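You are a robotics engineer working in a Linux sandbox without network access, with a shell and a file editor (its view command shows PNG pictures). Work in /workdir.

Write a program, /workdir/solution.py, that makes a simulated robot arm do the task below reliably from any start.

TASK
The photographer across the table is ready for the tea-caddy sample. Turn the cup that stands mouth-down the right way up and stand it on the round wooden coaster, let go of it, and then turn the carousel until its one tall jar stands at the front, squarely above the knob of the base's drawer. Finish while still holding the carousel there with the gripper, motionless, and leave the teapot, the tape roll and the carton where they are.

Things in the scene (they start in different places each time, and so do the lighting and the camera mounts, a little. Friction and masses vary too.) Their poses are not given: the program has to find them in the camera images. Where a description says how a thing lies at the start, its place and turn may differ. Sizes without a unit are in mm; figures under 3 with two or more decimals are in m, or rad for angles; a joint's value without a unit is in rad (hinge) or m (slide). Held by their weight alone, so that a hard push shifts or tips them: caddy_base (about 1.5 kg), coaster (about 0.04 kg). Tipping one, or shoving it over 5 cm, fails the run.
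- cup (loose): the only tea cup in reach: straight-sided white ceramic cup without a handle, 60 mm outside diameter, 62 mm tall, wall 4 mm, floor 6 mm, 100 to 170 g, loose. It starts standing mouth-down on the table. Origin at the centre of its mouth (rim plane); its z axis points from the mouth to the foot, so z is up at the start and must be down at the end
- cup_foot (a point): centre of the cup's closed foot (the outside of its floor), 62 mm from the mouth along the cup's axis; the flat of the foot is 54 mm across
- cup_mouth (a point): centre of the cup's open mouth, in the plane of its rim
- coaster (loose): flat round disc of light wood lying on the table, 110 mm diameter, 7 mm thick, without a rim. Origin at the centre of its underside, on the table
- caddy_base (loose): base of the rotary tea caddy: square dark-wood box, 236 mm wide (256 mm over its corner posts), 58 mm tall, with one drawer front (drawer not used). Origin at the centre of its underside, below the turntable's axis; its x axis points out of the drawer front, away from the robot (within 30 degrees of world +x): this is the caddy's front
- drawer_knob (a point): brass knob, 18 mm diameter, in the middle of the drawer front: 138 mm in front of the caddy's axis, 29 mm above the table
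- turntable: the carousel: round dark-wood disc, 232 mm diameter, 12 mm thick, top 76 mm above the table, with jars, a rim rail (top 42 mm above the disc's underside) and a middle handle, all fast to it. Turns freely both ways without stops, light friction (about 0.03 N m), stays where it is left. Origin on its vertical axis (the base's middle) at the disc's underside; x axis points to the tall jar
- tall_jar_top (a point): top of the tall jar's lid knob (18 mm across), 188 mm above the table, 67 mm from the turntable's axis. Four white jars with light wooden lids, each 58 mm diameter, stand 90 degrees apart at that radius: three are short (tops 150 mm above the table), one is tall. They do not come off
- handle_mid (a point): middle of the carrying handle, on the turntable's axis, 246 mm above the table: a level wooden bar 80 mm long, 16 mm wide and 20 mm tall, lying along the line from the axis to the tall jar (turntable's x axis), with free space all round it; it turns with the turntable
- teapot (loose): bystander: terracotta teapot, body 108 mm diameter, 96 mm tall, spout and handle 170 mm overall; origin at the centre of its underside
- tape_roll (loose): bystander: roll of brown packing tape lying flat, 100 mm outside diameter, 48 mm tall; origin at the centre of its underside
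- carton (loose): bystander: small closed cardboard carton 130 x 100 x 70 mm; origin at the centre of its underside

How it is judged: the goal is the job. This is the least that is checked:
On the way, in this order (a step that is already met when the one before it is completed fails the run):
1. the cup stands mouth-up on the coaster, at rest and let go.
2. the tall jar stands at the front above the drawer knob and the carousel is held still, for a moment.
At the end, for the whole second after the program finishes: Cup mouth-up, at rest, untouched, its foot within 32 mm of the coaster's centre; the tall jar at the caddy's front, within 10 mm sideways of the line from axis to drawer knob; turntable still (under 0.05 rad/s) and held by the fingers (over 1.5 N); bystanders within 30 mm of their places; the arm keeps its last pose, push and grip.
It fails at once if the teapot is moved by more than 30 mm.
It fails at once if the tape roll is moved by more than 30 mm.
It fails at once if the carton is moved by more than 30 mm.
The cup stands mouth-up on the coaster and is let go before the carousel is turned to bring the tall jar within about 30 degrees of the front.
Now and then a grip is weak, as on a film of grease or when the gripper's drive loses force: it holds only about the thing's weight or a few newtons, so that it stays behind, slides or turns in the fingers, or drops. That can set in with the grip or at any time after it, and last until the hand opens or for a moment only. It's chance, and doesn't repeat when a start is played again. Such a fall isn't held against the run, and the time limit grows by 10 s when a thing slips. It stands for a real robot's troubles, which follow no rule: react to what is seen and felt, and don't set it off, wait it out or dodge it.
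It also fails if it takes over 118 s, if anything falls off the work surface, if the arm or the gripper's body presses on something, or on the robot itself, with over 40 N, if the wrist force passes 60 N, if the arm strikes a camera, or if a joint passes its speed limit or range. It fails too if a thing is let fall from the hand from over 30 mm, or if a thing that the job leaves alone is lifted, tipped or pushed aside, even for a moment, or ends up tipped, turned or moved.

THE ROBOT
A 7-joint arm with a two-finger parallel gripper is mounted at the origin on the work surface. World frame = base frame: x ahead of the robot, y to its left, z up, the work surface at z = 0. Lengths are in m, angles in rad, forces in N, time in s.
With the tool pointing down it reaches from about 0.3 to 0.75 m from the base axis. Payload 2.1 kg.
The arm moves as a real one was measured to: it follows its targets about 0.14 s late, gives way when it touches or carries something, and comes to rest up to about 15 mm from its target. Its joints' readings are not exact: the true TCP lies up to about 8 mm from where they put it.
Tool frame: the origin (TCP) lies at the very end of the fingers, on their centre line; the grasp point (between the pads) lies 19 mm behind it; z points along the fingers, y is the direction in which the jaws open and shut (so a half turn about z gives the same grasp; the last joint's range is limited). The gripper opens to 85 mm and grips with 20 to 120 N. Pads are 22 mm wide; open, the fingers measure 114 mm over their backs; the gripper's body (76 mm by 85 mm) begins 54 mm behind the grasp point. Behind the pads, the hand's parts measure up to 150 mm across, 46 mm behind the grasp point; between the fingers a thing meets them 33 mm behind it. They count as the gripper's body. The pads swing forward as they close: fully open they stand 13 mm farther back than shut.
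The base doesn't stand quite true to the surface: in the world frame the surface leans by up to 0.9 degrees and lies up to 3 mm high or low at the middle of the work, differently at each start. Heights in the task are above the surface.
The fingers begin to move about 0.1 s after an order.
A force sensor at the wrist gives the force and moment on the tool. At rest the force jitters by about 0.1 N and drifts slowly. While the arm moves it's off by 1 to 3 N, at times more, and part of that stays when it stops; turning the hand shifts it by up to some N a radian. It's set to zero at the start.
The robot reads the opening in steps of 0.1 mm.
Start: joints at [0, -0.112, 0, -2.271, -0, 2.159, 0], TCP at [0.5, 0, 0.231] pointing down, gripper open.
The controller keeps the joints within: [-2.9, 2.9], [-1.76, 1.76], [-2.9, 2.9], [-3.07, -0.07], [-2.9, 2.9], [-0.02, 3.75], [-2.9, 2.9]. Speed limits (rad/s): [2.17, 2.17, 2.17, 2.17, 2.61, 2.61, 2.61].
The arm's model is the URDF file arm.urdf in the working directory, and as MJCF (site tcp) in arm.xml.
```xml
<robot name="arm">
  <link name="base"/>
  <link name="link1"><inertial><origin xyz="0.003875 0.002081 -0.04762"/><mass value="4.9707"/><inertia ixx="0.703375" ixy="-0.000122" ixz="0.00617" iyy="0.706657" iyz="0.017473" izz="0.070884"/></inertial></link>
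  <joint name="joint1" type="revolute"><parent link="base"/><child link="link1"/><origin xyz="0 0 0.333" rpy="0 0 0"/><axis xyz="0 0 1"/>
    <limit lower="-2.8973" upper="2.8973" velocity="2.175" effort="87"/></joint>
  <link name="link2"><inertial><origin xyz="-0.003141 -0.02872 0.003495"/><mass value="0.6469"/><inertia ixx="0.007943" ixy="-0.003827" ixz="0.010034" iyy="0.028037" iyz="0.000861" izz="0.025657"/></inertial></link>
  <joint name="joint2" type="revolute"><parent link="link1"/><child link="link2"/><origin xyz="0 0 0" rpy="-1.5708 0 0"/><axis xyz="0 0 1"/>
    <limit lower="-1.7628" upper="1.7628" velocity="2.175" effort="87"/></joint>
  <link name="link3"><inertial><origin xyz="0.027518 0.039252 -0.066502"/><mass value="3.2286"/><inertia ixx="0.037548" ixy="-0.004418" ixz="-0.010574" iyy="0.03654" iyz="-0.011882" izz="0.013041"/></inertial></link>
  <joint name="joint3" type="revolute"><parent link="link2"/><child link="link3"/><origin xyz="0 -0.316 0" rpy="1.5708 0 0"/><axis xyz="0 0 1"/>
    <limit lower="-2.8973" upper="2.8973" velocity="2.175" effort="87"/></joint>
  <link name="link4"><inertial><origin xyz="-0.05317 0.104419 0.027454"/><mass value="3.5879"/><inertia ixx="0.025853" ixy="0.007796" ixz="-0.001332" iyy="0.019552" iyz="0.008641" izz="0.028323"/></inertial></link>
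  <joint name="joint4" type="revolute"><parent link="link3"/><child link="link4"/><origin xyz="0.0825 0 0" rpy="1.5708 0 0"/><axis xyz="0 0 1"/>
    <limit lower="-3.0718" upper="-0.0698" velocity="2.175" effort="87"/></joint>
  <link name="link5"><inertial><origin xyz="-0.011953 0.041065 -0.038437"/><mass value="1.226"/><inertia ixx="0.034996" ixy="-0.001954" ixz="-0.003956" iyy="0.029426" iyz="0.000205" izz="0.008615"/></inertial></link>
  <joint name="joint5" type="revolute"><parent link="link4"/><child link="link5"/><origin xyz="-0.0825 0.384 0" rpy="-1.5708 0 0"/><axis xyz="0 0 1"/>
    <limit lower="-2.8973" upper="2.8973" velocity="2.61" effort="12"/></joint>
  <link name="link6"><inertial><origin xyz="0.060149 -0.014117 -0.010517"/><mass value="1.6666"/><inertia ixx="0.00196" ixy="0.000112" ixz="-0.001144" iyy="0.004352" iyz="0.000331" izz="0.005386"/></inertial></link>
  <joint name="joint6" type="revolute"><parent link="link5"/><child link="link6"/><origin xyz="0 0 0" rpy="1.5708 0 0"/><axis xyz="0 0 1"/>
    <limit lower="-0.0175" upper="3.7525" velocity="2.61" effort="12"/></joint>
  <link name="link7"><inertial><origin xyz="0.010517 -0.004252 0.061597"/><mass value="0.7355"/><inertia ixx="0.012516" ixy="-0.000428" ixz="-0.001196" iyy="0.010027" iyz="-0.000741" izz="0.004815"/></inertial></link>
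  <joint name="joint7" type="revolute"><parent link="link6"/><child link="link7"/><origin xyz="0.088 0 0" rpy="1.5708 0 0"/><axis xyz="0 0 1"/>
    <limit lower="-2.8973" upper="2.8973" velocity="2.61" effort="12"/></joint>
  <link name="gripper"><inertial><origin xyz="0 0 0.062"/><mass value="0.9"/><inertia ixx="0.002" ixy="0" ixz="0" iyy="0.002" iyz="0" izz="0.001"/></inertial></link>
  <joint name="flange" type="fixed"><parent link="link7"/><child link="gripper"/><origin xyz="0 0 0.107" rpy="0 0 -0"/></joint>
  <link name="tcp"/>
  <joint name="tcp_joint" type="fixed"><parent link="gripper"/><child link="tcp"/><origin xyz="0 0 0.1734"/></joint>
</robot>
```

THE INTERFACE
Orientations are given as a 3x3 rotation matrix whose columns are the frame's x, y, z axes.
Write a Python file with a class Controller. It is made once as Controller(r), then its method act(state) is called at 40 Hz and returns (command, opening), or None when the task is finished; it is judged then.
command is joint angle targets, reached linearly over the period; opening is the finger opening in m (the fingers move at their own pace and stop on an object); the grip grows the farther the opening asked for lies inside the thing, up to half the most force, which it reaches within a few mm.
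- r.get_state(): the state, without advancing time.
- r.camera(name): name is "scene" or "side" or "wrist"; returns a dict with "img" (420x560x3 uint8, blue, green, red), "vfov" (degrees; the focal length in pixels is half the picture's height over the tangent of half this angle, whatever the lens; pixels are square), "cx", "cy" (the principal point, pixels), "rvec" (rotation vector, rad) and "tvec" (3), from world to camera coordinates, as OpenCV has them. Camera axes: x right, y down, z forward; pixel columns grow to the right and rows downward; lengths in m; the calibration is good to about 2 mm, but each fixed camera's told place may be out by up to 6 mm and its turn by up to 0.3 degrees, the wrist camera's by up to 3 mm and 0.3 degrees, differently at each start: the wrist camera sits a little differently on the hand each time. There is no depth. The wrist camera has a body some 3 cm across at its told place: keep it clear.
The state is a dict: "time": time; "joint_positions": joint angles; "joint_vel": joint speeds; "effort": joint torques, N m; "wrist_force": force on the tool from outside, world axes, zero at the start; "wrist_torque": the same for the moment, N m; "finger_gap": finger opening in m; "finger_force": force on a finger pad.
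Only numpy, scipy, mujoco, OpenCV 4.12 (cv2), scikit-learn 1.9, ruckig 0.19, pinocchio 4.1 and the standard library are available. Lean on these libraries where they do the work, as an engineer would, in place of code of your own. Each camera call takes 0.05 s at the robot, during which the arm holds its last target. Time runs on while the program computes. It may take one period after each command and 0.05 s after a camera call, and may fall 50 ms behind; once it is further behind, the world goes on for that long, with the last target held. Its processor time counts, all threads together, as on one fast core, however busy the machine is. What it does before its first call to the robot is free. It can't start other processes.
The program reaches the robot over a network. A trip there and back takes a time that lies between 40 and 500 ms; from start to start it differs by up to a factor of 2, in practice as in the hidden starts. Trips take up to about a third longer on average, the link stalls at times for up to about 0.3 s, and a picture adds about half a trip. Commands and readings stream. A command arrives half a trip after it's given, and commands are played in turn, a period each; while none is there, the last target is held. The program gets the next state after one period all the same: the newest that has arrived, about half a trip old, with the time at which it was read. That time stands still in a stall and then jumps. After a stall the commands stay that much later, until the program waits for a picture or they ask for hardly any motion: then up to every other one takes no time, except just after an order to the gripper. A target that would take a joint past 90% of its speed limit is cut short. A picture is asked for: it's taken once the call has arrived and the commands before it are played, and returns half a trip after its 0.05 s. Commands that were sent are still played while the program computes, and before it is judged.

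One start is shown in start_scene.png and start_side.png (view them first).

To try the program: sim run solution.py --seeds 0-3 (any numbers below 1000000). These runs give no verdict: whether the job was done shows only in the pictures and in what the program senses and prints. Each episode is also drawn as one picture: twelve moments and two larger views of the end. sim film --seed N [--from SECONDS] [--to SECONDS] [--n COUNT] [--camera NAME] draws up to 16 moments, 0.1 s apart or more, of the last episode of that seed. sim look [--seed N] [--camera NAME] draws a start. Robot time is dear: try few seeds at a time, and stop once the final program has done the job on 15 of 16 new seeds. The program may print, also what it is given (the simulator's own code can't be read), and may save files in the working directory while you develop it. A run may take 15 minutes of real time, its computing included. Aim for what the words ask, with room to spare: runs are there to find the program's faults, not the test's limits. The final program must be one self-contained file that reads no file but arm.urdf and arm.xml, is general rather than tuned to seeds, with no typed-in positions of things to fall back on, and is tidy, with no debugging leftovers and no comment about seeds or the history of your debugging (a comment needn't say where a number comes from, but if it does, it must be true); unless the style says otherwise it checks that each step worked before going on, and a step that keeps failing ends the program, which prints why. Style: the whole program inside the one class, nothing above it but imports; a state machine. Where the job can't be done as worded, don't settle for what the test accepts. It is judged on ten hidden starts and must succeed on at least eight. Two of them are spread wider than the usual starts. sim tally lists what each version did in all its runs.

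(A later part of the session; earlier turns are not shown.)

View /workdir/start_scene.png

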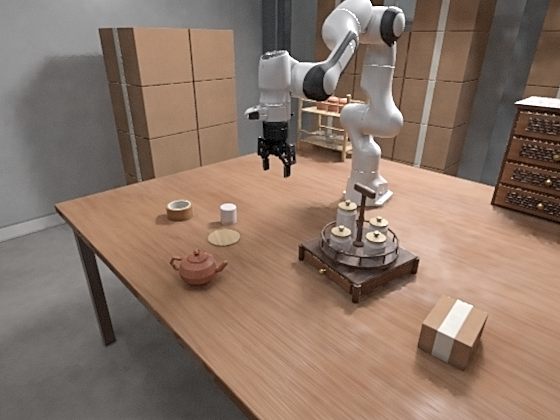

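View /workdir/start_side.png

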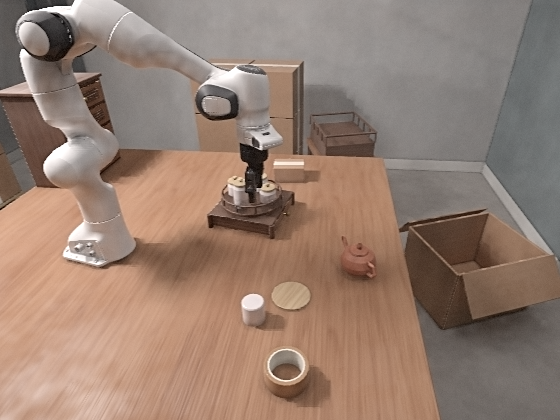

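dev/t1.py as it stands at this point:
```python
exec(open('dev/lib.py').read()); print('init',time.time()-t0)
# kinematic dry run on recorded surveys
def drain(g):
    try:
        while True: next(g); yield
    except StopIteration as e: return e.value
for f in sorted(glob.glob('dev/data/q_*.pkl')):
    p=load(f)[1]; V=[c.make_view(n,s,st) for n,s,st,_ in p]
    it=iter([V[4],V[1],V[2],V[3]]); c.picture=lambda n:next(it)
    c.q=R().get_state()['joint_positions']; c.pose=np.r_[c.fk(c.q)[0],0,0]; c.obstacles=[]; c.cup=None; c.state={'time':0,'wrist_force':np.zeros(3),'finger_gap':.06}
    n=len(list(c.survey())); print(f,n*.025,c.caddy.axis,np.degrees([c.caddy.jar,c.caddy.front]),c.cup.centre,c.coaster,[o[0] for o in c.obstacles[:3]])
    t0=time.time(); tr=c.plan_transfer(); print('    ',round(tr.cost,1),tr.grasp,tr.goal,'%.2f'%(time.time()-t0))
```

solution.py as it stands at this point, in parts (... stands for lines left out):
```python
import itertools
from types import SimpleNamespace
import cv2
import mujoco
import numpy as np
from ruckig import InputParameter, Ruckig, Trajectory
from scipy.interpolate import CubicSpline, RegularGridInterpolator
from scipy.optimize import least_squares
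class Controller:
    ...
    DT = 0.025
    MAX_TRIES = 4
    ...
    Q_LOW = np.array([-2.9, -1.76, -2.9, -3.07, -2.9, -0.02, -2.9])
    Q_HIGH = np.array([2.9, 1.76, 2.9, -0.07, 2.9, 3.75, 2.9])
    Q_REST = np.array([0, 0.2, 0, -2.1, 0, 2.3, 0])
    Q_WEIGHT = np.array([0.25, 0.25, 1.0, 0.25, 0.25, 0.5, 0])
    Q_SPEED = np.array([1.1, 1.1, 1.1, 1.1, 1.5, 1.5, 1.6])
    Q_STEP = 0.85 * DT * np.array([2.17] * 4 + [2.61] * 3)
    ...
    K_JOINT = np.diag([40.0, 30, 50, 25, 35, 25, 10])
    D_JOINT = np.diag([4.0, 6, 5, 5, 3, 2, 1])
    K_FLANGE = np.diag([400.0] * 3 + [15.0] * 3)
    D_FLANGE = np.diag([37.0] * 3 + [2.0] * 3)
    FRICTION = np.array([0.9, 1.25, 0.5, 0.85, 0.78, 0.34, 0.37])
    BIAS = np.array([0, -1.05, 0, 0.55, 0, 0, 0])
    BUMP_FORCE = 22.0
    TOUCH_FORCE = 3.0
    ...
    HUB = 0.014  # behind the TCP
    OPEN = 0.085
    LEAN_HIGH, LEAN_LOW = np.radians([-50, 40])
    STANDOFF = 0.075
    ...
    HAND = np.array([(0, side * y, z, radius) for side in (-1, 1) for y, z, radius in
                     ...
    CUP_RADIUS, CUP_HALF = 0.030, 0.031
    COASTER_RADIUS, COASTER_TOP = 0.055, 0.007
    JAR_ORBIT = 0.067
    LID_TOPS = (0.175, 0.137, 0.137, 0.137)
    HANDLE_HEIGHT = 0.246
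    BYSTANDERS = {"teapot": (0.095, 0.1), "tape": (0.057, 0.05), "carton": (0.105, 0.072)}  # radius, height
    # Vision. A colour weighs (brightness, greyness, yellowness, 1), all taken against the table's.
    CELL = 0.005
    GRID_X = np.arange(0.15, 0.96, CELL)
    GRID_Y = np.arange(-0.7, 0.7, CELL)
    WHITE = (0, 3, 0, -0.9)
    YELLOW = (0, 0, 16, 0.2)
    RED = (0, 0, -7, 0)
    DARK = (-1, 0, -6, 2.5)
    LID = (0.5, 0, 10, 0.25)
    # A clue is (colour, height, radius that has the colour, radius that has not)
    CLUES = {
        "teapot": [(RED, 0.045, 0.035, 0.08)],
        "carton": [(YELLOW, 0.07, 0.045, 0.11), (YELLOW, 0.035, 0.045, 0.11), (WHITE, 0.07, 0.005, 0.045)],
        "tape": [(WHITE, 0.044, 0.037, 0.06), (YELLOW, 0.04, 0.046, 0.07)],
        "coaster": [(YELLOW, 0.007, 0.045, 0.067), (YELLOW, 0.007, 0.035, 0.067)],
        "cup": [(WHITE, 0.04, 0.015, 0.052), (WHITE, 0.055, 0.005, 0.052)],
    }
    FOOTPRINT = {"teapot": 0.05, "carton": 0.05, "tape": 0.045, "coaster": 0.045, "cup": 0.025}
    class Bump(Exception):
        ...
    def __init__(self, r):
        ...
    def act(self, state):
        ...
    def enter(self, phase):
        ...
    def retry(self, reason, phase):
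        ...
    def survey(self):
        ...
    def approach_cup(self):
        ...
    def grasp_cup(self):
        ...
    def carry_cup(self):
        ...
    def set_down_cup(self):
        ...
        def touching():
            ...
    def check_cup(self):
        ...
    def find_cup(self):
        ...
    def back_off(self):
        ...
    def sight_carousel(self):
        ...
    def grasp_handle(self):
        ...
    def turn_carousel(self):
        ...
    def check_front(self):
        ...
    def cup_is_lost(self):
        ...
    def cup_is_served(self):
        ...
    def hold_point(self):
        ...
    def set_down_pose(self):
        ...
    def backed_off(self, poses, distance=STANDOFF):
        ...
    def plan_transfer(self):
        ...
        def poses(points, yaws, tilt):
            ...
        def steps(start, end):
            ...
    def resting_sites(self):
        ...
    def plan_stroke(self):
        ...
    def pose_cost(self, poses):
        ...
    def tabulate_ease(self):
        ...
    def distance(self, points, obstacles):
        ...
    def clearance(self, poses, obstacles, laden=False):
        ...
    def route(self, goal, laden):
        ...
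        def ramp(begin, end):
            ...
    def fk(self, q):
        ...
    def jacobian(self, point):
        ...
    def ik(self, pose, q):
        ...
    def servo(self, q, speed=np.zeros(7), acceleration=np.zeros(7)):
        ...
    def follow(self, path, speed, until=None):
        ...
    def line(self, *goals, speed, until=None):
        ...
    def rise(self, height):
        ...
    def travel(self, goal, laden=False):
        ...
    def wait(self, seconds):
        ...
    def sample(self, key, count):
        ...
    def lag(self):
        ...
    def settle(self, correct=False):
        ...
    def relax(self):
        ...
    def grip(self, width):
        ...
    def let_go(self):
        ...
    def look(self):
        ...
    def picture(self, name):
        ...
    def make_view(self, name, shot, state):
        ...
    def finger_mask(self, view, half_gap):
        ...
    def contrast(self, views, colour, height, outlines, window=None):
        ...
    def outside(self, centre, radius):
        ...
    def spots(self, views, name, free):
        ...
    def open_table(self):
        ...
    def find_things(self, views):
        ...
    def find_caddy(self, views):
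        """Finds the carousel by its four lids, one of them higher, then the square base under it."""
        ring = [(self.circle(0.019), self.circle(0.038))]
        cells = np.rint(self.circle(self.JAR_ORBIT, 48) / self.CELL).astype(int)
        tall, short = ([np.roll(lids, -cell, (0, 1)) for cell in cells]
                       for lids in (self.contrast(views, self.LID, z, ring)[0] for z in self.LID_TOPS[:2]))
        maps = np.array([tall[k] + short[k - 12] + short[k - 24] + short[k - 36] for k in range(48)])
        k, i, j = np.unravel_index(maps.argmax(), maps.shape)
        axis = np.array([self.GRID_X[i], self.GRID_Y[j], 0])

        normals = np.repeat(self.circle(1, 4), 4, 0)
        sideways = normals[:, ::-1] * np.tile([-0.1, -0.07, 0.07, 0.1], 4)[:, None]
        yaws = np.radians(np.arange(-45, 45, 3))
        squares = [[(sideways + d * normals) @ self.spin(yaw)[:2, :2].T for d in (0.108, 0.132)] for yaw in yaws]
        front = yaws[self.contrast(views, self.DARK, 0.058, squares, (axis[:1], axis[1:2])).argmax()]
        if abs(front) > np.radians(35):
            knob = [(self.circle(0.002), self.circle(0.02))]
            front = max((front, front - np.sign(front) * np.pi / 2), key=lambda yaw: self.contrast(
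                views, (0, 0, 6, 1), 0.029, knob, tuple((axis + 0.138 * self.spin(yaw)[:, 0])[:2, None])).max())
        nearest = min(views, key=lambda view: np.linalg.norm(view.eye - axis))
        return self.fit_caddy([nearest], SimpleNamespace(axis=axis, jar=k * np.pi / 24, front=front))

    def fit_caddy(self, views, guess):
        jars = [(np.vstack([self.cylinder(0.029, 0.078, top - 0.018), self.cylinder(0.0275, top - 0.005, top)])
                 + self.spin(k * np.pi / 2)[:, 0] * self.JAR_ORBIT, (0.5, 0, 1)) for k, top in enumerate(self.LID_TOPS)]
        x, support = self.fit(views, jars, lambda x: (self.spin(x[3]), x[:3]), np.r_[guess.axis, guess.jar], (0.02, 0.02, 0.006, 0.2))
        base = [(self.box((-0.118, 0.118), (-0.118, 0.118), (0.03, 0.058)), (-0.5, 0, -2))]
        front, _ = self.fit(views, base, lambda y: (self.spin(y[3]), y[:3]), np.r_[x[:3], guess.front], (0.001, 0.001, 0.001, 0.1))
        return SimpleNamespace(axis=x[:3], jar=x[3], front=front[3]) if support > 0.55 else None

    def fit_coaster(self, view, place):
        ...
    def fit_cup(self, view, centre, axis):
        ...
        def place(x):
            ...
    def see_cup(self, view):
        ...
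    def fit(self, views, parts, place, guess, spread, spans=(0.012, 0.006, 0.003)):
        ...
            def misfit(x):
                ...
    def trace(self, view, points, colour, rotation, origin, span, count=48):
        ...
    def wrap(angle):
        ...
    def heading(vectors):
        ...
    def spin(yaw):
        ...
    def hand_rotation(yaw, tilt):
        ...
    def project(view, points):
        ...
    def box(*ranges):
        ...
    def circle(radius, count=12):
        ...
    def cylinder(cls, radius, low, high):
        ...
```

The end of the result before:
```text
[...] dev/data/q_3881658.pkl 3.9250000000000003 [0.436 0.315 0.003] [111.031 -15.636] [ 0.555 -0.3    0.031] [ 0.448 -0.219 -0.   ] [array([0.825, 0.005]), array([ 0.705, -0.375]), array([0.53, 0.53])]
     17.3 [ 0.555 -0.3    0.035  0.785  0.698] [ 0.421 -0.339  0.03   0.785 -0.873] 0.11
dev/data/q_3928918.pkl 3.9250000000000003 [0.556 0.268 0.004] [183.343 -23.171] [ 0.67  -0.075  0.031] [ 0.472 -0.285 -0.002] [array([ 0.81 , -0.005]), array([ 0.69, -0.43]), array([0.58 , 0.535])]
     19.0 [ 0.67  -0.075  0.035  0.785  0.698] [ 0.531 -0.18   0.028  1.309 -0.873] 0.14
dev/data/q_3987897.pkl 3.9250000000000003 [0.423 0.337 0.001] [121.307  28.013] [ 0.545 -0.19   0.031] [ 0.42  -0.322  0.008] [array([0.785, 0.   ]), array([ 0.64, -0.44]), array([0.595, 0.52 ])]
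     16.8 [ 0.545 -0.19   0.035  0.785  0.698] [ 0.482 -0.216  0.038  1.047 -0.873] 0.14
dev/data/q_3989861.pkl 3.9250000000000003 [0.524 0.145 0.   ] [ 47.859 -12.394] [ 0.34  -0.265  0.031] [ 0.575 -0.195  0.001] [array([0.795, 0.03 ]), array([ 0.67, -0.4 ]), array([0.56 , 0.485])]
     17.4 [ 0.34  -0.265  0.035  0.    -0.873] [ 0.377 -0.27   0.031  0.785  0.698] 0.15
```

```bash
cd /workdir; cat > dev/t2.py <<'E'
exec(open('dev/lib.py').read())
self=c
for f in sorted(glob.glob('dev/data/q_*.pkl')):
    p=load(f)[1]; V=[c.make_view(n,s,st) for n,s,st,_ in p]; views=[V[4],V[1],V[2],V[3]]
    axis=c.find_caddy(views).axis
    normals = np.repeat(self.circle(1, 4), 4, 0)
    sideways = normals[:, ::-1] * np.tile([-0.1, -0.07, 0.07, 0.1], 4)[:, None]
    yaws = np.radians(np.arange(-45, 45, 3))
    squares = [[(sideways + d * normals) @ self.spin(yaw)[:2, :2].T for d in (0.108, 0.132)] for yaw in yaws]
    out=[]
    for col in [(-1,0,-6,2.5),(-3,0,-20,8),(0,0,-25,5),(-1,0,-25,5)]:
        s=self.contrast(views,col,.058,squares,(axis[:1],axis[1:2])).ravel(); k=s.argmax(); out.append('%d %.2f/%.2f'%(np.degrees(yaws[k]),s[k],s[abs(c.wrap(4*(yaws-yaws[k])))>.8].max()))
    print(f[9:],out)
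E
python dev/t2.py
```

```text
q_13.pkl ['-29 0.59/0.42', '-29 0.92/0.65', '-29 0.93/0.68', '-29 0.96/0.67']
q_3499099.pkl ['-9 0.46/0.42', '-9 0.68/0.65', '-6 0.82/0.70', '-6 0.78/0.70']
q_3665456.pkl ['-21 0.59/0.49', '-21 0.81/0.65', '-24 0.87/0.63', '-24 0.87/0.66']
q_3688440.pkl ['14 0.66/0.41', '18 0.86/0.60', '14 0.80/0.53', '18 0.83/0.61']
q_3830878.pkl ['14 0.63/0.43', '18 0.84/0.62', '18 0.82/0.63', '18 0.82/0.62']
q_3873899.pkl ['-36 0.53/0.53', '-36 0.83/0.76', '-6 0.82/0.67', '-9 0.82/0.74']
q_3874700.pkl ['-42 0.32/0.32', '18 0.68/0.58', '18 0.60/0.51', '18 0.66/0.57']
q_3881658.pkl ['-12 0.60/0.45', '-14 0.90/0.69', '-14 0.85/0.70', '-14 0.88/0.71']
q_3928918.pkl ['-21 0.58/0.47', '-24 0.82/0.71', '-24 0.84/0.71', '-24 0.85/0.73']
q_3987897.pkl ['29 0.49/0.49', '27 0.78/0.73', '-21 0.85/0.67', '-21 0.80/0.72']
q_3989861.pkl ['-12 0.59/0.47', '-12 0.84/0.68', '-14 0.91/0.64', '-12 0.89/0.69']
```

```bash
cd /workdir; cat > dev/t2.py <<'E'
exec(open('dev/lib.py').read())
self=c
for f in sorted(glob.glob('dev/data/q_*.pkl')):
    p=load(f)[1]; V=[c.make_view(n,s,st) for n,s,st,_ in p]; views=[V[4],V[1],V[2],V[3]]
    axis=c.find_caddy(views).axis
    yaws = np.radians(np.arange(-45, 45, 3)); out=[]
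    base=self.box((-0.118, 0.118), (-0.118, 0.118), (0.02, 0.058))
    for vs,col in [(views,(-.5,0,-2)),(views,(-.25,0,-2)),(views[:2],(-.25,0,-2)),(views[:2],(-.1,0,-2)),(views,(-.1,0,-2))]:
        s=np.array([np.nanmean([c.trace(v,base,col,c.spin(y),axis,.002)[3] for v in vs]) for y in yaws]); k=s.argmax(); out.append('%d %.2f/%.2f'%(np.degrees(yaws[k]),s[k],s[abs(c.wrap(4*(yaws-yaws[k])))>.8].max()))
    print(f[9:],out)
E
python dev/t2.py
```

```text
q_13.pkl ['-24 0.72/0.59', '-24 0.59/0.45', '-24 0.58/0.37', '-24 0.43/0.27', '-24 0.46/0.33']
q_3499099.pkl ['-6 0.65/0.56', '-6 0.57/0.46', '-9 0.53/0.35', '-9 0.43/0.27', '-9 0.47/0.35']
q_3665456.pkl ['-27 0.74/0.60', '-27 0.65/0.50', '-27 0.61/0.35', '-24 0.45/0.23', '-24 0.54/0.39']
q_3688440.pkl ['14 0.74/0.58', '14 0.65/0.47', '14 0.72/0.41', '14 0.62/0.31', '14 0.54/0.35']
q_3830878.pkl ['14 0.74/0.55', '14 0.64/0.44', '14 0.64/0.34', '14 0.50/0.25', '14 0.54/0.36']
q_3873899.pkl ['-14 0.64/0.61', '-12 0.55/0.46', '-3 0.39/0.32', '-9 0.28/0.24', '-12 0.49/0.40']
q_3874700.pkl ['21 0.57/0.48', '21 0.43/0.34', '21 0.34/0.23', '21 0.22/0.15', '21 0.31/0.25']
q_3881658.pkl ['-18 0.68/0.57', '-18 0.58/0.47', '-12 0.54/0.46', '-12 0.47/0.37', '-12 0.50/0.42']
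q_3928918.pkl ['-24 0.73/0.61', '-24 0.64/0.50', '-24 0.65/0.38', '-24 0.53/0.29', '-24 0.53/0.39']
q_3987897.pkl ['-27 0.61/0.59', '-24 0.52/0.49', '-12 0.46/0.46', '-24 0.37/0.35', '-24 0.41/0.41']
q_3989861.pkl ['-12 0.79/0.59', '-12 0.71/0.51', '-12 0.74/0.35', '-12 0.57/0.25', '-12 0.60/0.41']
```

```bash
cd /workdir; cat > dev/t2.py <<'E'
exec(open('dev/lib.py').read())
self=c
for f in sorted(glob.glob('dev/data/q_*.pkl')):
    p=load(f)[1]; V=[c.make_view(n,s,st) for n,s,st,_ in p]; views=[V[4],V[1],V[2],V[3]]
    axis=c.find_caddy(views).axis
    yaws = np.radians(np.arange(-90, 91, 3)); out=[]
    base=self.box((-0.118, 0.118), (-0.118, 0.118), (0.02, 0.058))
    normals = np.repeat(self.circle(1, 4), 4, 0)
    sideways = normals[:, ::-1] * np.tile([-0.1, -0.07, 0.07, 0.1], 4)[:, None]
    squares = [[(sideways + d * normals) @ self.spin(yaw)[:2, :2].T for d in (0.108, 0.132)] for yaw in yaws]
    w=(axis[:1],axis[1:2])
    for vs in (views,V[4:6]):
        e=np.array([np.nanmean([c.trace(v,base,(-.25,0,-2),c.spin(y),axis,.002)[3] for v in vs]) for y in yaws])
        r=self.contrast(vs,(0,0,-25,5),.058,squares,w).ravel()
        kn=self.contrast(vs,(0,0,10,0),.029,[(c.circle(.003)+.138*c.spin(y)[:2,0],c.circle(.018)+.138*c.spin(y)[:2,0]) for y in yaws],w).ravel()
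        for s in (kn,e*r*(.5+kn)):
            k=s.argmax(); out.append('%3d %.2f/%.2f'%(np.round(np.degrees(yaws[k])),s[k],s[abs(yaws-yaws[k])>.2].max()))
    print(f[9:],out)
E
python dev/t2.py
```

```text
q_13.pkl ['-27 0.80/0.27', '-27 0.70/0.28', '-27 1.00/0.04', '-27 0.71/0.27']
q_3499099.pkl [' -6 0.54/0.21', ' -6 0.49/0.27', ' -6 0.59/0.29', ' -9 0.57/0.34']
q_3665456.pkl ['-24 0.83/0.34', '-24 0.74/0.36', '-24 0.89/0.03', '-24 0.69/0.29']
q_3688440.pkl [' 18 0.54/0.10', ' 15 0.53/0.26', ' 18 0.97/0.03', ' 18 1.07/0.38']
q_3830878.pkl [' 15 0.61/0.22', ' 15 0.56/0.25', ' 15 1.00/0.24', ' 15 1.00/0.33']
q_3873899.pkl [' -9 0.88/0.12', ' -9 0.58/0.23', ' -6 0.98/0.05', ' -6 0.53/0.18']
q_3874700.pkl [' 21 0.58/0.17', ' 21 0.27/0.13', ' 21 1.00/0.00', ' 21 0.26/0.09']
q_3881658.pkl ['-15 0.81/0.13', '-15 0.61/0.27', '-15 1.00/0.01', '-15 0.83/0.28']
q_3928918.pkl ['-24 0.67/0.12', '-24 0.63/0.27', '-21 0.63/0.22', '-24 0.71/0.32']
q_3987897.pkl ['-18 0.76/0.10', '-18 0.52/0.21', '-18 1.00/0.06', '-15 0.61/0.21']
q_3989861.pkl ['-12 0.82/0.26', '-12 0.84/0.46', '-12 0.74/0.01', '-12 0.89/0.36']
```

```bash
cd /workdir; python - <<'E'
s=open('solution.py').read()
a=s.index("        yaws = np.radians(np.arange(-45, 45, 3))"); b=s.index("        nearest = min(views, key")
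s=s[:a]+'''        yaws = np.radians(np.arange(-54, 55, 2))
        turns, here = [self.spin(yaw)[:2, :2] for yaw in yaws], (axis[:1], axis[1:2])
        squares = [[(sideways + half * normals) @ turn.T for half in (0.108, 0.132)] for turn in turns]
        knobs = [[self.circle(radius) + 0.138 * turn[:, 0] for radius in (0.003, 0.018)] for turn in turns]
        front = yaws[np.argmax(self.contrast(views, self.DARK_WOOD, 0.058, squares, here)
                               * (0.3 + self.contrast(views, self.BRASS, 0.029, knobs, here)))]
'''+s[b:]
s=s.replace("    DARK = (-1, 0, -6, 2.5)\n","    DARK_WOOD = (0, 0, -25, 5)\n    BRASS = (0, 0, 10, 0)\n")
s=s.replace("then the square base under it.","then the base's front by its corners and knob.")
s=s.replace("(-0.5, 0, -2))]","(-0.35, 0, -2))]")
open('solution.py','w').write(s)
E
python dev/t1.py | grep dev | cut -c1-90
cat > dev/go.sh <<'E'
#!/bin/bash
cd /workdir; cat solution.py dev/wrap_tail.py $2 > dev/trial.py; sim run dev/trial.py --seeds $1
E
chmod +x dev/go.sh; dev/go.sh 1
```

```text
dev/data/q_13.pkl 3.9250000000000003 [ 0.446  0.171 -0.005] [ 58.595 -26.954] [ 0.4   -0.2
dev/data/q_3499099.pkl 3.9250000000000003 [0.518 0.208 0.005] [95.897 -7.376] [ 0.64  -0.1
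dev/data/q_3665456.pkl 3.9250000000000003 [0.504 0.155 0.001] [173.057 -26.021] [ 0.39  -0
dev/data/q_3688440.pkl 3.9250000000000003 [0.503 0.245 0.002] [295.581  16.525] [ 0.37  -0
dev/data/q_3830878.pkl 3.9250000000000003 [0.487 0.125 0.001] [253.934  16.029] [ 0.61  -0
dev/data/q_3873899.pkl 3.9250000000000003 [0.469 0.315 0.003] [203.917  -8.621] [ 0.69  -0
dev/data/q_3874700.pkl 3.9250000000000003 [0.496 0.115 0.   ] [238.224  20.652] [ 0.585 -0
dev/data/q_3881658.pkl 3.9250000000000003 [0.436 0.315 0.003] [111.031 -15.587] [ 0.555 -0
dev/data/q_3928918.pkl 3.9250000000000003 [0.556 0.268 0.004] [183.343 -23.211] [ 0.67  -0
dev/data/q_3987897.pkl 3.9250000000000003 [0.423 0.337 0.001] [121.307 -17.907] [ 0.545 -0
dev/data/q_3989861.pkl 3.9250000000000003 [0.524 0.145 0.   ] [ 47.859 -12.373] [ 0.34  -0
seed 1: ran (46.34 s, 0.26 s of it while the program computed)
  peaks (forces smoothed over 0.04 s; joint_speed as a share of its limit): {'wrist_N': 6.72, 'joint_speed': 0.63}
  printed:
    0.0 > survey 
    5.0 > approach_cup 
    7.8 > grasp_cup cup (centre=([ 0.5164, -0.1103,  0.0285]), mouth=([-0., -0., -1.]), support=(0.9710942638751424)) coaster [ 0.4835 -0.2381  0.0066] (cost=(16.834999083988755), grasp=([ 0.515 , -0.11  ,  0.035 ,  1.309 , -0.8727]), goal=([ 0.5393, -0.134 ,  0.0366,  1.309 ,  0.6981]))
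    11.0 > carry_cup 
    14.9 > set_down_cup 
    18.9 > approach_cup 
    21.2 > grasp_cup cup (centre=([ 0.5335, -0.1306,  0.0284]), mouth=([0.2532, 0.9674, 0.    ]), support=(0.9752642177797567)) coaster [ 0.4835 -0.2381  0.0066] (cost=(0.6611865597908494), grasp=([ 0.5394, -0.1376,  0.037 ,  1.3127, -0.8727]), goal=([ 0.4835, -0.2381,  0.0446,  1.309 ,  0.6981]))
    24.4 > carry_cup 
    28.5 > set_down_cup 
    32.4 > check_cup 
    34.0 > sight_carousel cup (centre=([ 0.4893, -0.2353,  0.0426]), mouth=([0., 0., 1.]), support=(0.7642614918948804)) coaster [ 0.4819 -0.2359  0.0042]
    38.7 > grasp_handle (axis=([0.488 , 0.3241, 0.0022]), jar=(2.7111166126428223), front=(0.44948470960404563)) -2.1976000883879356
    41.6 > turn_carousel 
    43.6 > check_front 
    44.9 s: done, the tall jar is 0.3 degrees from the front
    44.9 > done (axis=([0.488 , 0.3241, 0.0022]), jar=(0.4513486965831824), front=(0.45611529409108575)) 0
    id 3537106
seed 1 drawn, picture: /workdir/pics/film_24_1.png
1 run
```

View /workdir/pics/film_24_1.png

```bash
cd /workdir; cat > dev/show.py <<'E'
import sys,pickle,cv2,numpy as np
log,pics=pickle.load(open(f'dev/data/r_{sys.argv[1]}.pkl','rb'))
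ims=[]
for n,s,st,m in pics:
    if n!='wrist' and len(sys.argv)<3: continue
    im=s['img'].copy(); cv2.putText(im,'%.1f %s'%(st['time'],m['phase']),(5,15),0,.5,(255,0,0)); ims.append(im)
ims+=[ims[0]*0]*(-len(ims)%3); cv2.imwrite('dev/m.png',np.vstack([np.hstack(ims[i:i+3]) for i in range(0,len(ims),3)]))
E
python dev/show.py 3537106
```

View /workdir/dev/m.png

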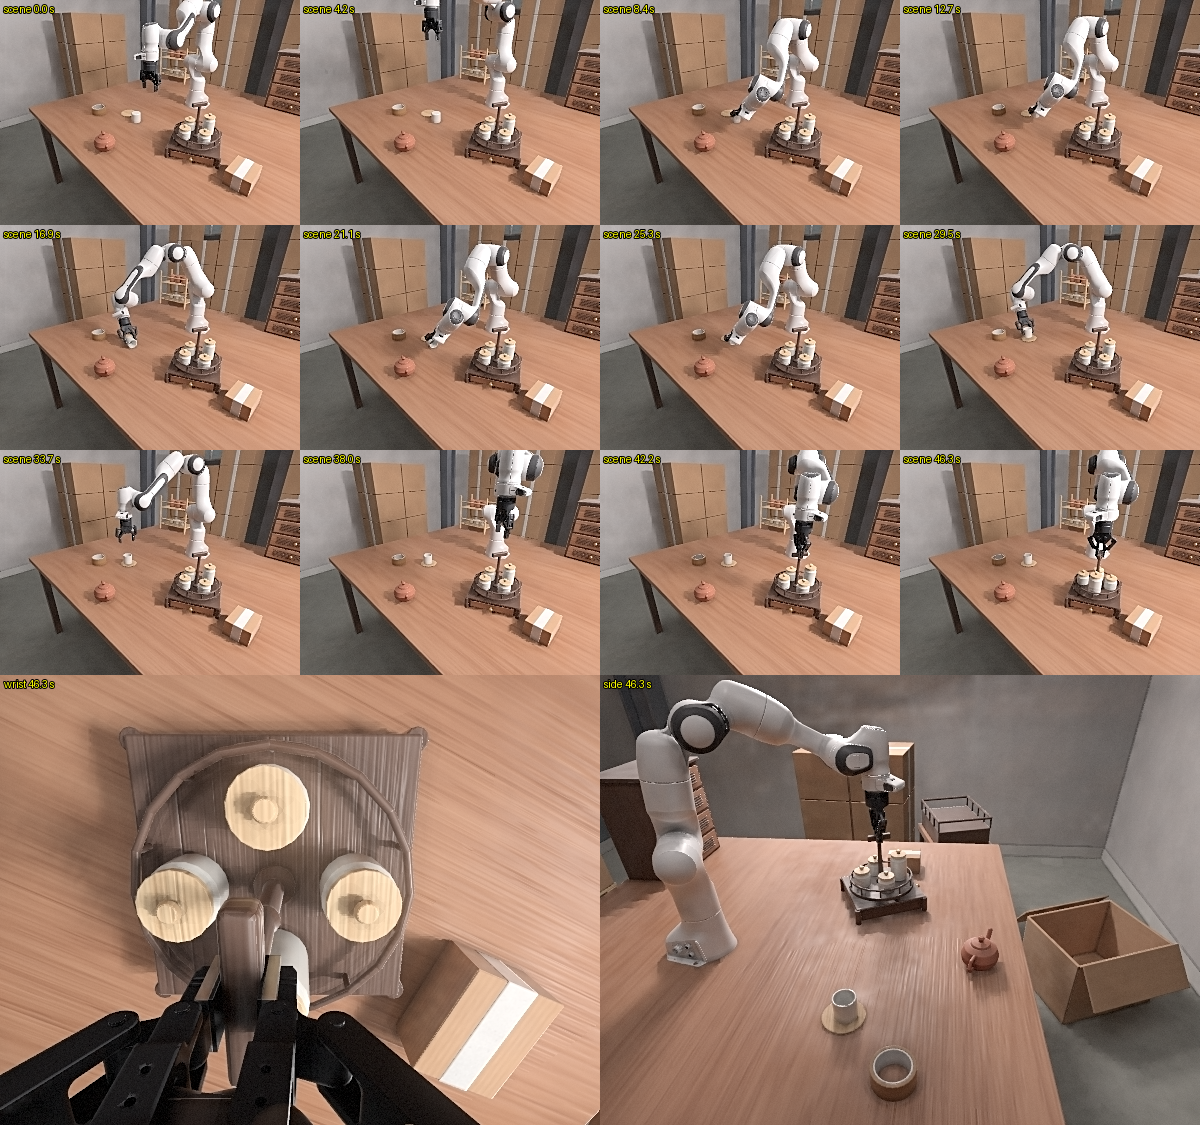

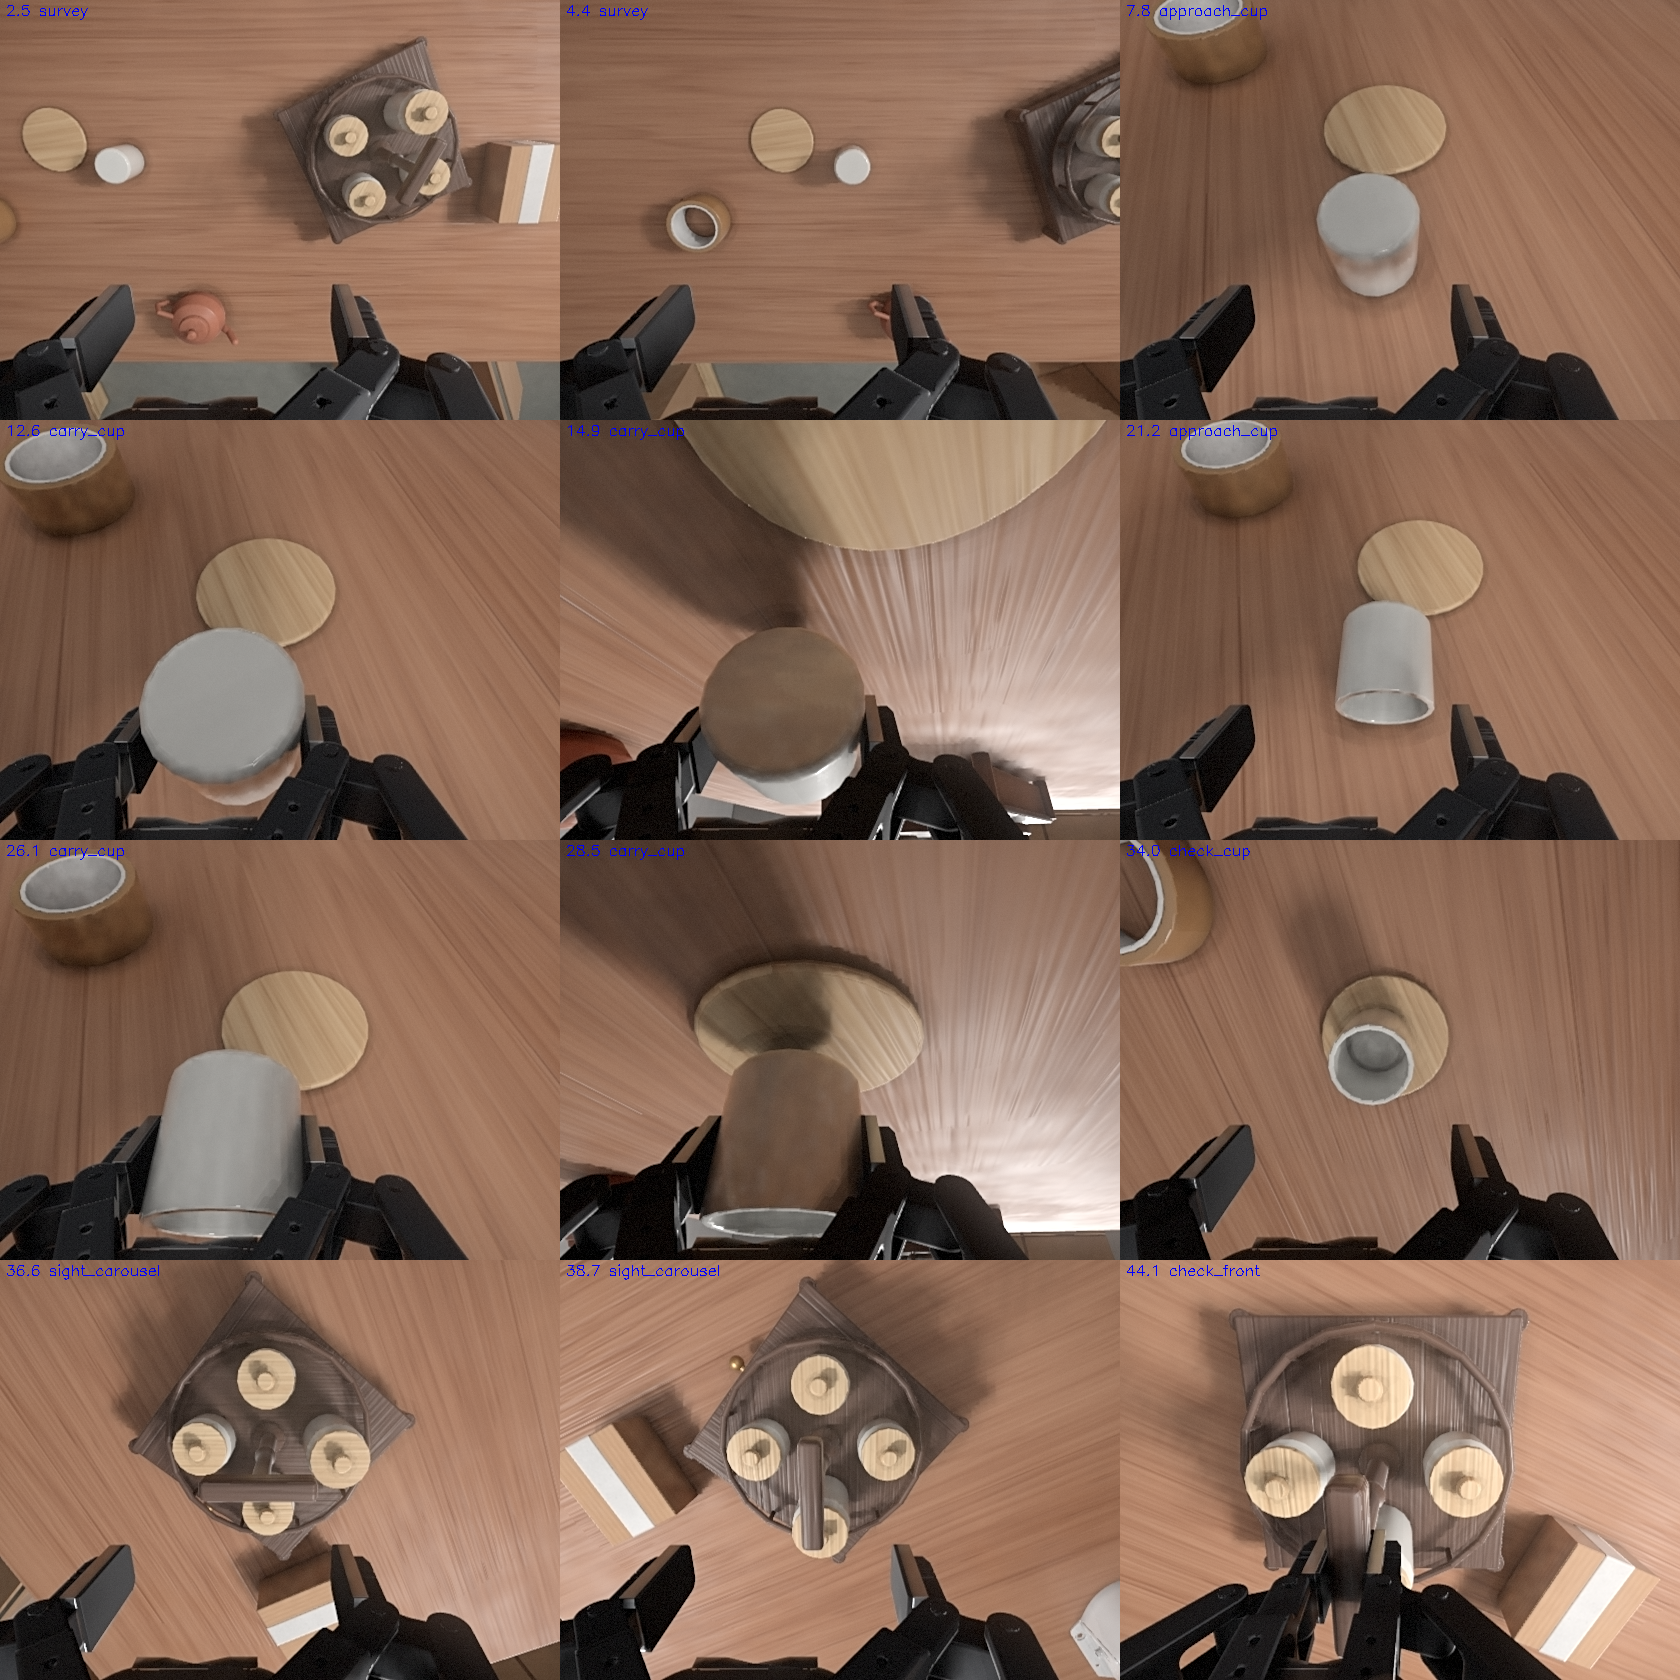

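```bash
cd /workdir; cat > dev/trace.py <<'E'
exec(open('dev/lib.py').read())
log,pics=load(f'dev/data/r_{sys.argv[1]}.pkl'); step=int(sys.argv[2])
R_=[tuple(map(float,a.split('-'))) for a in sys.argv[3:]]
for st,cmd,q,ph,op,pose in log[::step]:
    if any(a<=st['time']<=b for a,b in R_):
        print('%.2f %-8s'%(st['time'],ph[:8]),'want',np.round(pose[:3]*1000,1),'at',np.round(c.fk(st['joint_positions'])[0]*1000,1),'F',np.round(st['wrist_force'],1),'%.1f %.1f %.0f'%(op*1000,st['finger_gap']*1000,st['finger_force']))
E
python dev/trace.py 3537106 7 8.5-11.5 14.8-18.5 39.5-44.5
```

```text
8.62 grasp_cu want [519.9 -97.3  43.8] at [527.5 -76.9  59.7] F [ 1.3  3.6 -1.6] 85.0 85.0 0
8.79 grasp_cu want [ 517.4 -106.4   35.9] at [524.3 -89.4  49.2] F [ 1.4  2.8 -1.7] 85.0 85.0 0
8.96 grasp_cu want [ 516.5 -110.    32.8] at [ 521.5 -100.3   39.8] F [ 0.4  2.7 -1.7] 85.0 85.0 0
9.17 grasp_cu want [ 516.4 -110.3   32.5] at [ 519.5 -107.4   33.6] F [ 0.6  2.5 -1.5] 85.0 85.0 0
9.32 grasp_cu want [ 516.4 -110.3   32.5] at [ 519.3 -108.5   32.7] F [ 0.7  2.9 -1.3] 85.0 85.0 0
9.51 grasp_cu want [ 516.4 -110.3   32.5] at [ 519.3 -108.5   32.7] F [ 0.8  3.  -1.3] 85.0 85.0 0
9.69 grasp_cu want [ 516.4 -110.3   32.5] at [ 519.3 -108.5   32.7] F [ 1.   3.1 -1.3] 85.0 85.0 0
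9.85 grasp_cu want [ 516.4 -110.3   32.5] at [ 518.  -109.9   32.2] F [ 0.7  2.9 -1.1] 85.0 85.0 0
10.03 grasp_cu want [ 516.4 -110.3   32.5] at [ 516.7 -111.    31.6] F [ 0.9  2.8 -1.4] 70.0 85.0 0
10.21 grasp_cu want [ 516.4 -110.3   32.5] at [ 516.6 -111.1   31.6] F [ 0.7  3.1 -1.3] 63.0 85.0 0
10.39 grasp_cu want [ 516.4 -110.3   32.5] at [ 516.7 -111.1   31.7] F [ 0.8  2.9 -1.6] 56.0 67.7 0
10.52 grasp_cu want [ 516.4 -110.3   32.5] at [ 516.7 -111.2   31.6] F [ 0.7  3.6 -0.7] 49.0 62.6 1
10.69 grasp_cu want [ 516.4 -110.3   32.5] at [ 517.1 -111.5   31.9] F [0.2 3.6 2.5] 42.0 58.4 63
10.91 grasp_cu want [ 516.4 -110.3   32.5] at [ 517.  -111.5   31.9] F [0.4 3.8 2.7] 40.0 58.4 63
11.09 carry_cu want [ 516.4 -110.3   33.2] at [ 517.  -111.5   31.9] F [0.3 3.7 2.7] 40.0 58.4 63
11.25 carry_cu want [ 516.4 -110.3   39.1] at [ 517.1 -111.4   32. ] F [0.1 3.5 1.6] 40.0 58.4 63
11.43 carry_cu want [ 516.4 -110.3   51.6] at [ 518.2 -111.    33.9] F [ 0.4  2.5 -3.7] 40.0 58.4 64
14.94 set_down want [ 538.4 -137.3   55.6] at [ 538.6 -137.3   52.6] F [ 0.2  1.2 -1. ] 40.0 58.4 64
15.17 set_down want [ 538.4 -137.3   55.3] at [ 538.6 -137.1   52.6] F [ 0.2  1.2 -1. ] 40.0 58.4 64
15.34 set_down want [ 538.4 -137.3   54.1] at [ 538.6 -137.1   52.4] F [ 0.5  1.1 -1.1] 40.0 58.4 64
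15.49 set_down want [ 538.4 -137.3   51.7] at [ 538.4 -137.    51.8] F [ 0.4  1.  -0.9] 40.0 58.4 64
15.69 set_down want [ 538.4 -137.3   48.9] at [ 538.4 -137.    49.4] F [ 0.4  1.1 -1.3] 40.0 58.4 64
15.87 set_down want [ 538.4 -137.3   46.1] at [ 538.5 -137.    47. ] F [ 0.1  0.8 -1. ] 40.0 57.2 72
16.03 set_down want [ 538.4 -137.3   43.3] at [ 538.5 -137.1   44.6] F [-0.1  0.9 -1. ] 40.0 57.2 72
16.22 set_down want [ 538.4 -137.3   40.5] at [ 538.4 -137.    41.7] F [-0.   0.9 -1. ] 40.0 57.2 72
16.35 set_down want [ 538.4 -137.3   37.7] at [ 538.4 -137.    39.6] F [ 0.1  1.  -0.9] 40.0 57.2 72
16.56 set_down want [ 538.4 -137.3   34.9] at [ 538.4 -137.1   36.2] F [-0.1  0.4  0.6] 40.0 57.2 72
16.73 set_down want [ 538.7 -137.    36.1] at [ 539.3 -137.    36.1] F [-0.   1.2  1.7] 40.0 57.2 72
16.92 set_down want [ 538.7 -137.    36.1] at [ 539.5 -137.    36. ] F [0.1 1.  2.2] 40.0 57.2 72
17.08 set_down want [ 538.7 -137.    36.1] at [ 539.6 -137.    36.1] F [-0.   0.9  2.3] 60.2 57.2 72
17.25 set_down want [ 538.7 -137.    36.1] at [ 539.5 -137.    36. ] F [ 0.5  0.4 -0.8] 60.2 58.5 6
17.44 set_down want [ 538.7 -137.    36.1] at [ 539.5 -137.    36. ] F [0.6 0.9 0.8] 85.0 60.2 0
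17.62 set_down want [ 538.7 -137.    36.1] at [ 539.6 -137.    36.1] F [0.1 1.1 0.2] 85.0 60.2 0
17.77 set_down want [ 538.7 -137.    36.1] at [ 539.6 -137.    36.1] F [0.3 1.1 0.4] 85.0 75.1 0
17.97 set_down want [ 538.4 -138.    37.3] at [ 539.6 -137.    36.1] F [0.7 0.8 0.7] 85.0 85.0 0
18.12 set_down want [ 536.7 -144.5   45.3] at [ 539.6 -137.    36.1] F [0.3 1.  0.4] 85.0 85.0 0
18.27 set_down want [ 533.3 -157.1   60.9] at [ 539.6 -138.    37.2] F [ 0.8  1.7 -0. ] 85.0 85.0 0
18.49 set_down want [ 529.6 -171.1   78.2] at [ 537.7 -149.2   52. ] F [-0.3  1.9  0.8] 85.0 85.0 0
39.55 grasp_ha want [488.  324.1 274.9] at [492.4 322.2 326.9] F [-1.2  3.4  1.2] 60.0 60.0 0
39.74 grasp_ha want [488.  324.1 257.9] at [490.  323.3 305.1] F [-1.7  4.2  0.8] 60.0 60.0 0
39.85 grasp_ha want [488.  324.1 249.5] at [489.3 323.8 291.9] F [-2.4  3.5  0.3] 60.0 60.0 0
40.08 grasp_ha want [488.  324.1 248.2] at [489.4 323.8 265. ] F [-2.4  2.7 -1. ] 60.0 60.0 0
40.25 grasp_ha want [488.  324.1 248.2] at [489.4 323.7 252.6] F [-1.   4.2  0.4] 60.0 60.0 0
40.43 grasp_ha want [488.  324.1 248.2] at [489.3 323.7 248.1] F [-1.3  3.3  0. ] 60.0 60.0 0
40.62 grasp_ha want [488.  324.1 248.2] at [489.3 323.7 247.9] F [-1.4  3.4  0.3] 45.0 60.0 0
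40.77 grasp_ha want [488.  324.1 248.2] at [489.3 323.7 247.9] F [-1.6  3.4  0.4] 26.0 60.0 0
40.96 grasp_ha want [488.  324.1 248.2] at [489.3 323.7 247.9] F [-1.5  3.5  0.1] 19.0 42.0 0
41.12 grasp_ha want [488.  324.1 248.2] at [489.3 323.7 247.9] F [-1.3  3.4  0.2] 12.0 25.3 0
41.29 grasp_ha want [488.  324.1 248.2] at [489.3 323.7 247.9] F [-2.9  0.6  2.8] 5.0 18.4 2
41.46 grasp_ha want [488.  324.1 248.2] at [489.2 322.8 247.8] F [-4.3  0.6  5.4] 0.0 15.0 59
41.66 turn_car want [489.2 322.8 247.8] at [489.2 322.7 247.8] F [-4.4  0.9  4.8] 0.0 15.0 59
41.83 turn_car want [489.2 322.8 247.8] at [489.2 322.8 247.8] F [-4.4  0.9  5.1] 0.0 15.0 59
41.99 turn_car want [489.2 322.8 247.8] at [489.2 322.7 247.8] F [-3.7  2.   3.1] 0.0 15.0 59
42.16 turn_car want [489.2 322.8 247.8] at [489.1 322.7 247.9] F [-3.   1.8  1.7] 0.0 15.0 59
42.36 turn_car want [489.2 322.8 247.8] at [489.1 322.6 247.9] F [-2.4  1.   2.3] 0.0 15.0 59
42.50 turn_car want [489.2 322.8 247.8] at [488.9 322.5 247.9] F [-2.  -0.8  2.7] 0.0 15.0 59
42.70 turn_car want [489.2 322.8 247.8] at [488.7 322.3 247.9] F [-1.9  1.4  2.6] 0.0 15.0 59
42.87 turn_car want [489.2 322.8 247.8] at [488.5 322.3 247.9] F [-2.2  0.3  1.4] 0.0 15.0 59
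43.06 turn_car want [489.2 322.8 247.8] at [488.3 322.3 247.9] F [-2.6 -0.4  2.3] 0.0 15.0 59
43.23 turn_car want [489.2 322.8 247.8] at [488.  322.4 247.9] F [-3.2 -0.   1.9] 0.0 15.0 59
43.39 turn_car want [489.2 322.8 247.8] at [487.9 322.6 247.9] F [-3.4 -1.7  3. ] 0.0 15.0 59
43.54 turn_car want [489.2 322.8 247.8] at [487.8 322.7 247.9] F [-4.5 -0.5  2.4] 0.0 15.0 59
43.76 check_fr want [489.2 322.8 247.8] at [487.7 322.8 247.9] F [-3.1 -1.1  2.6] 0.0 15.0 59
44.22 check_fr want [489.2 322.8 247.8] at [487.8 322.8 247.9] F [-2.6 -1.2  2.1] 0.0 15.0 59
44.40 check_fr want [489.2 322.8 247.8] at [487.8 322.8 247.9] F [-2.7 -1.1  2.1] 0.0 15.0 59
```

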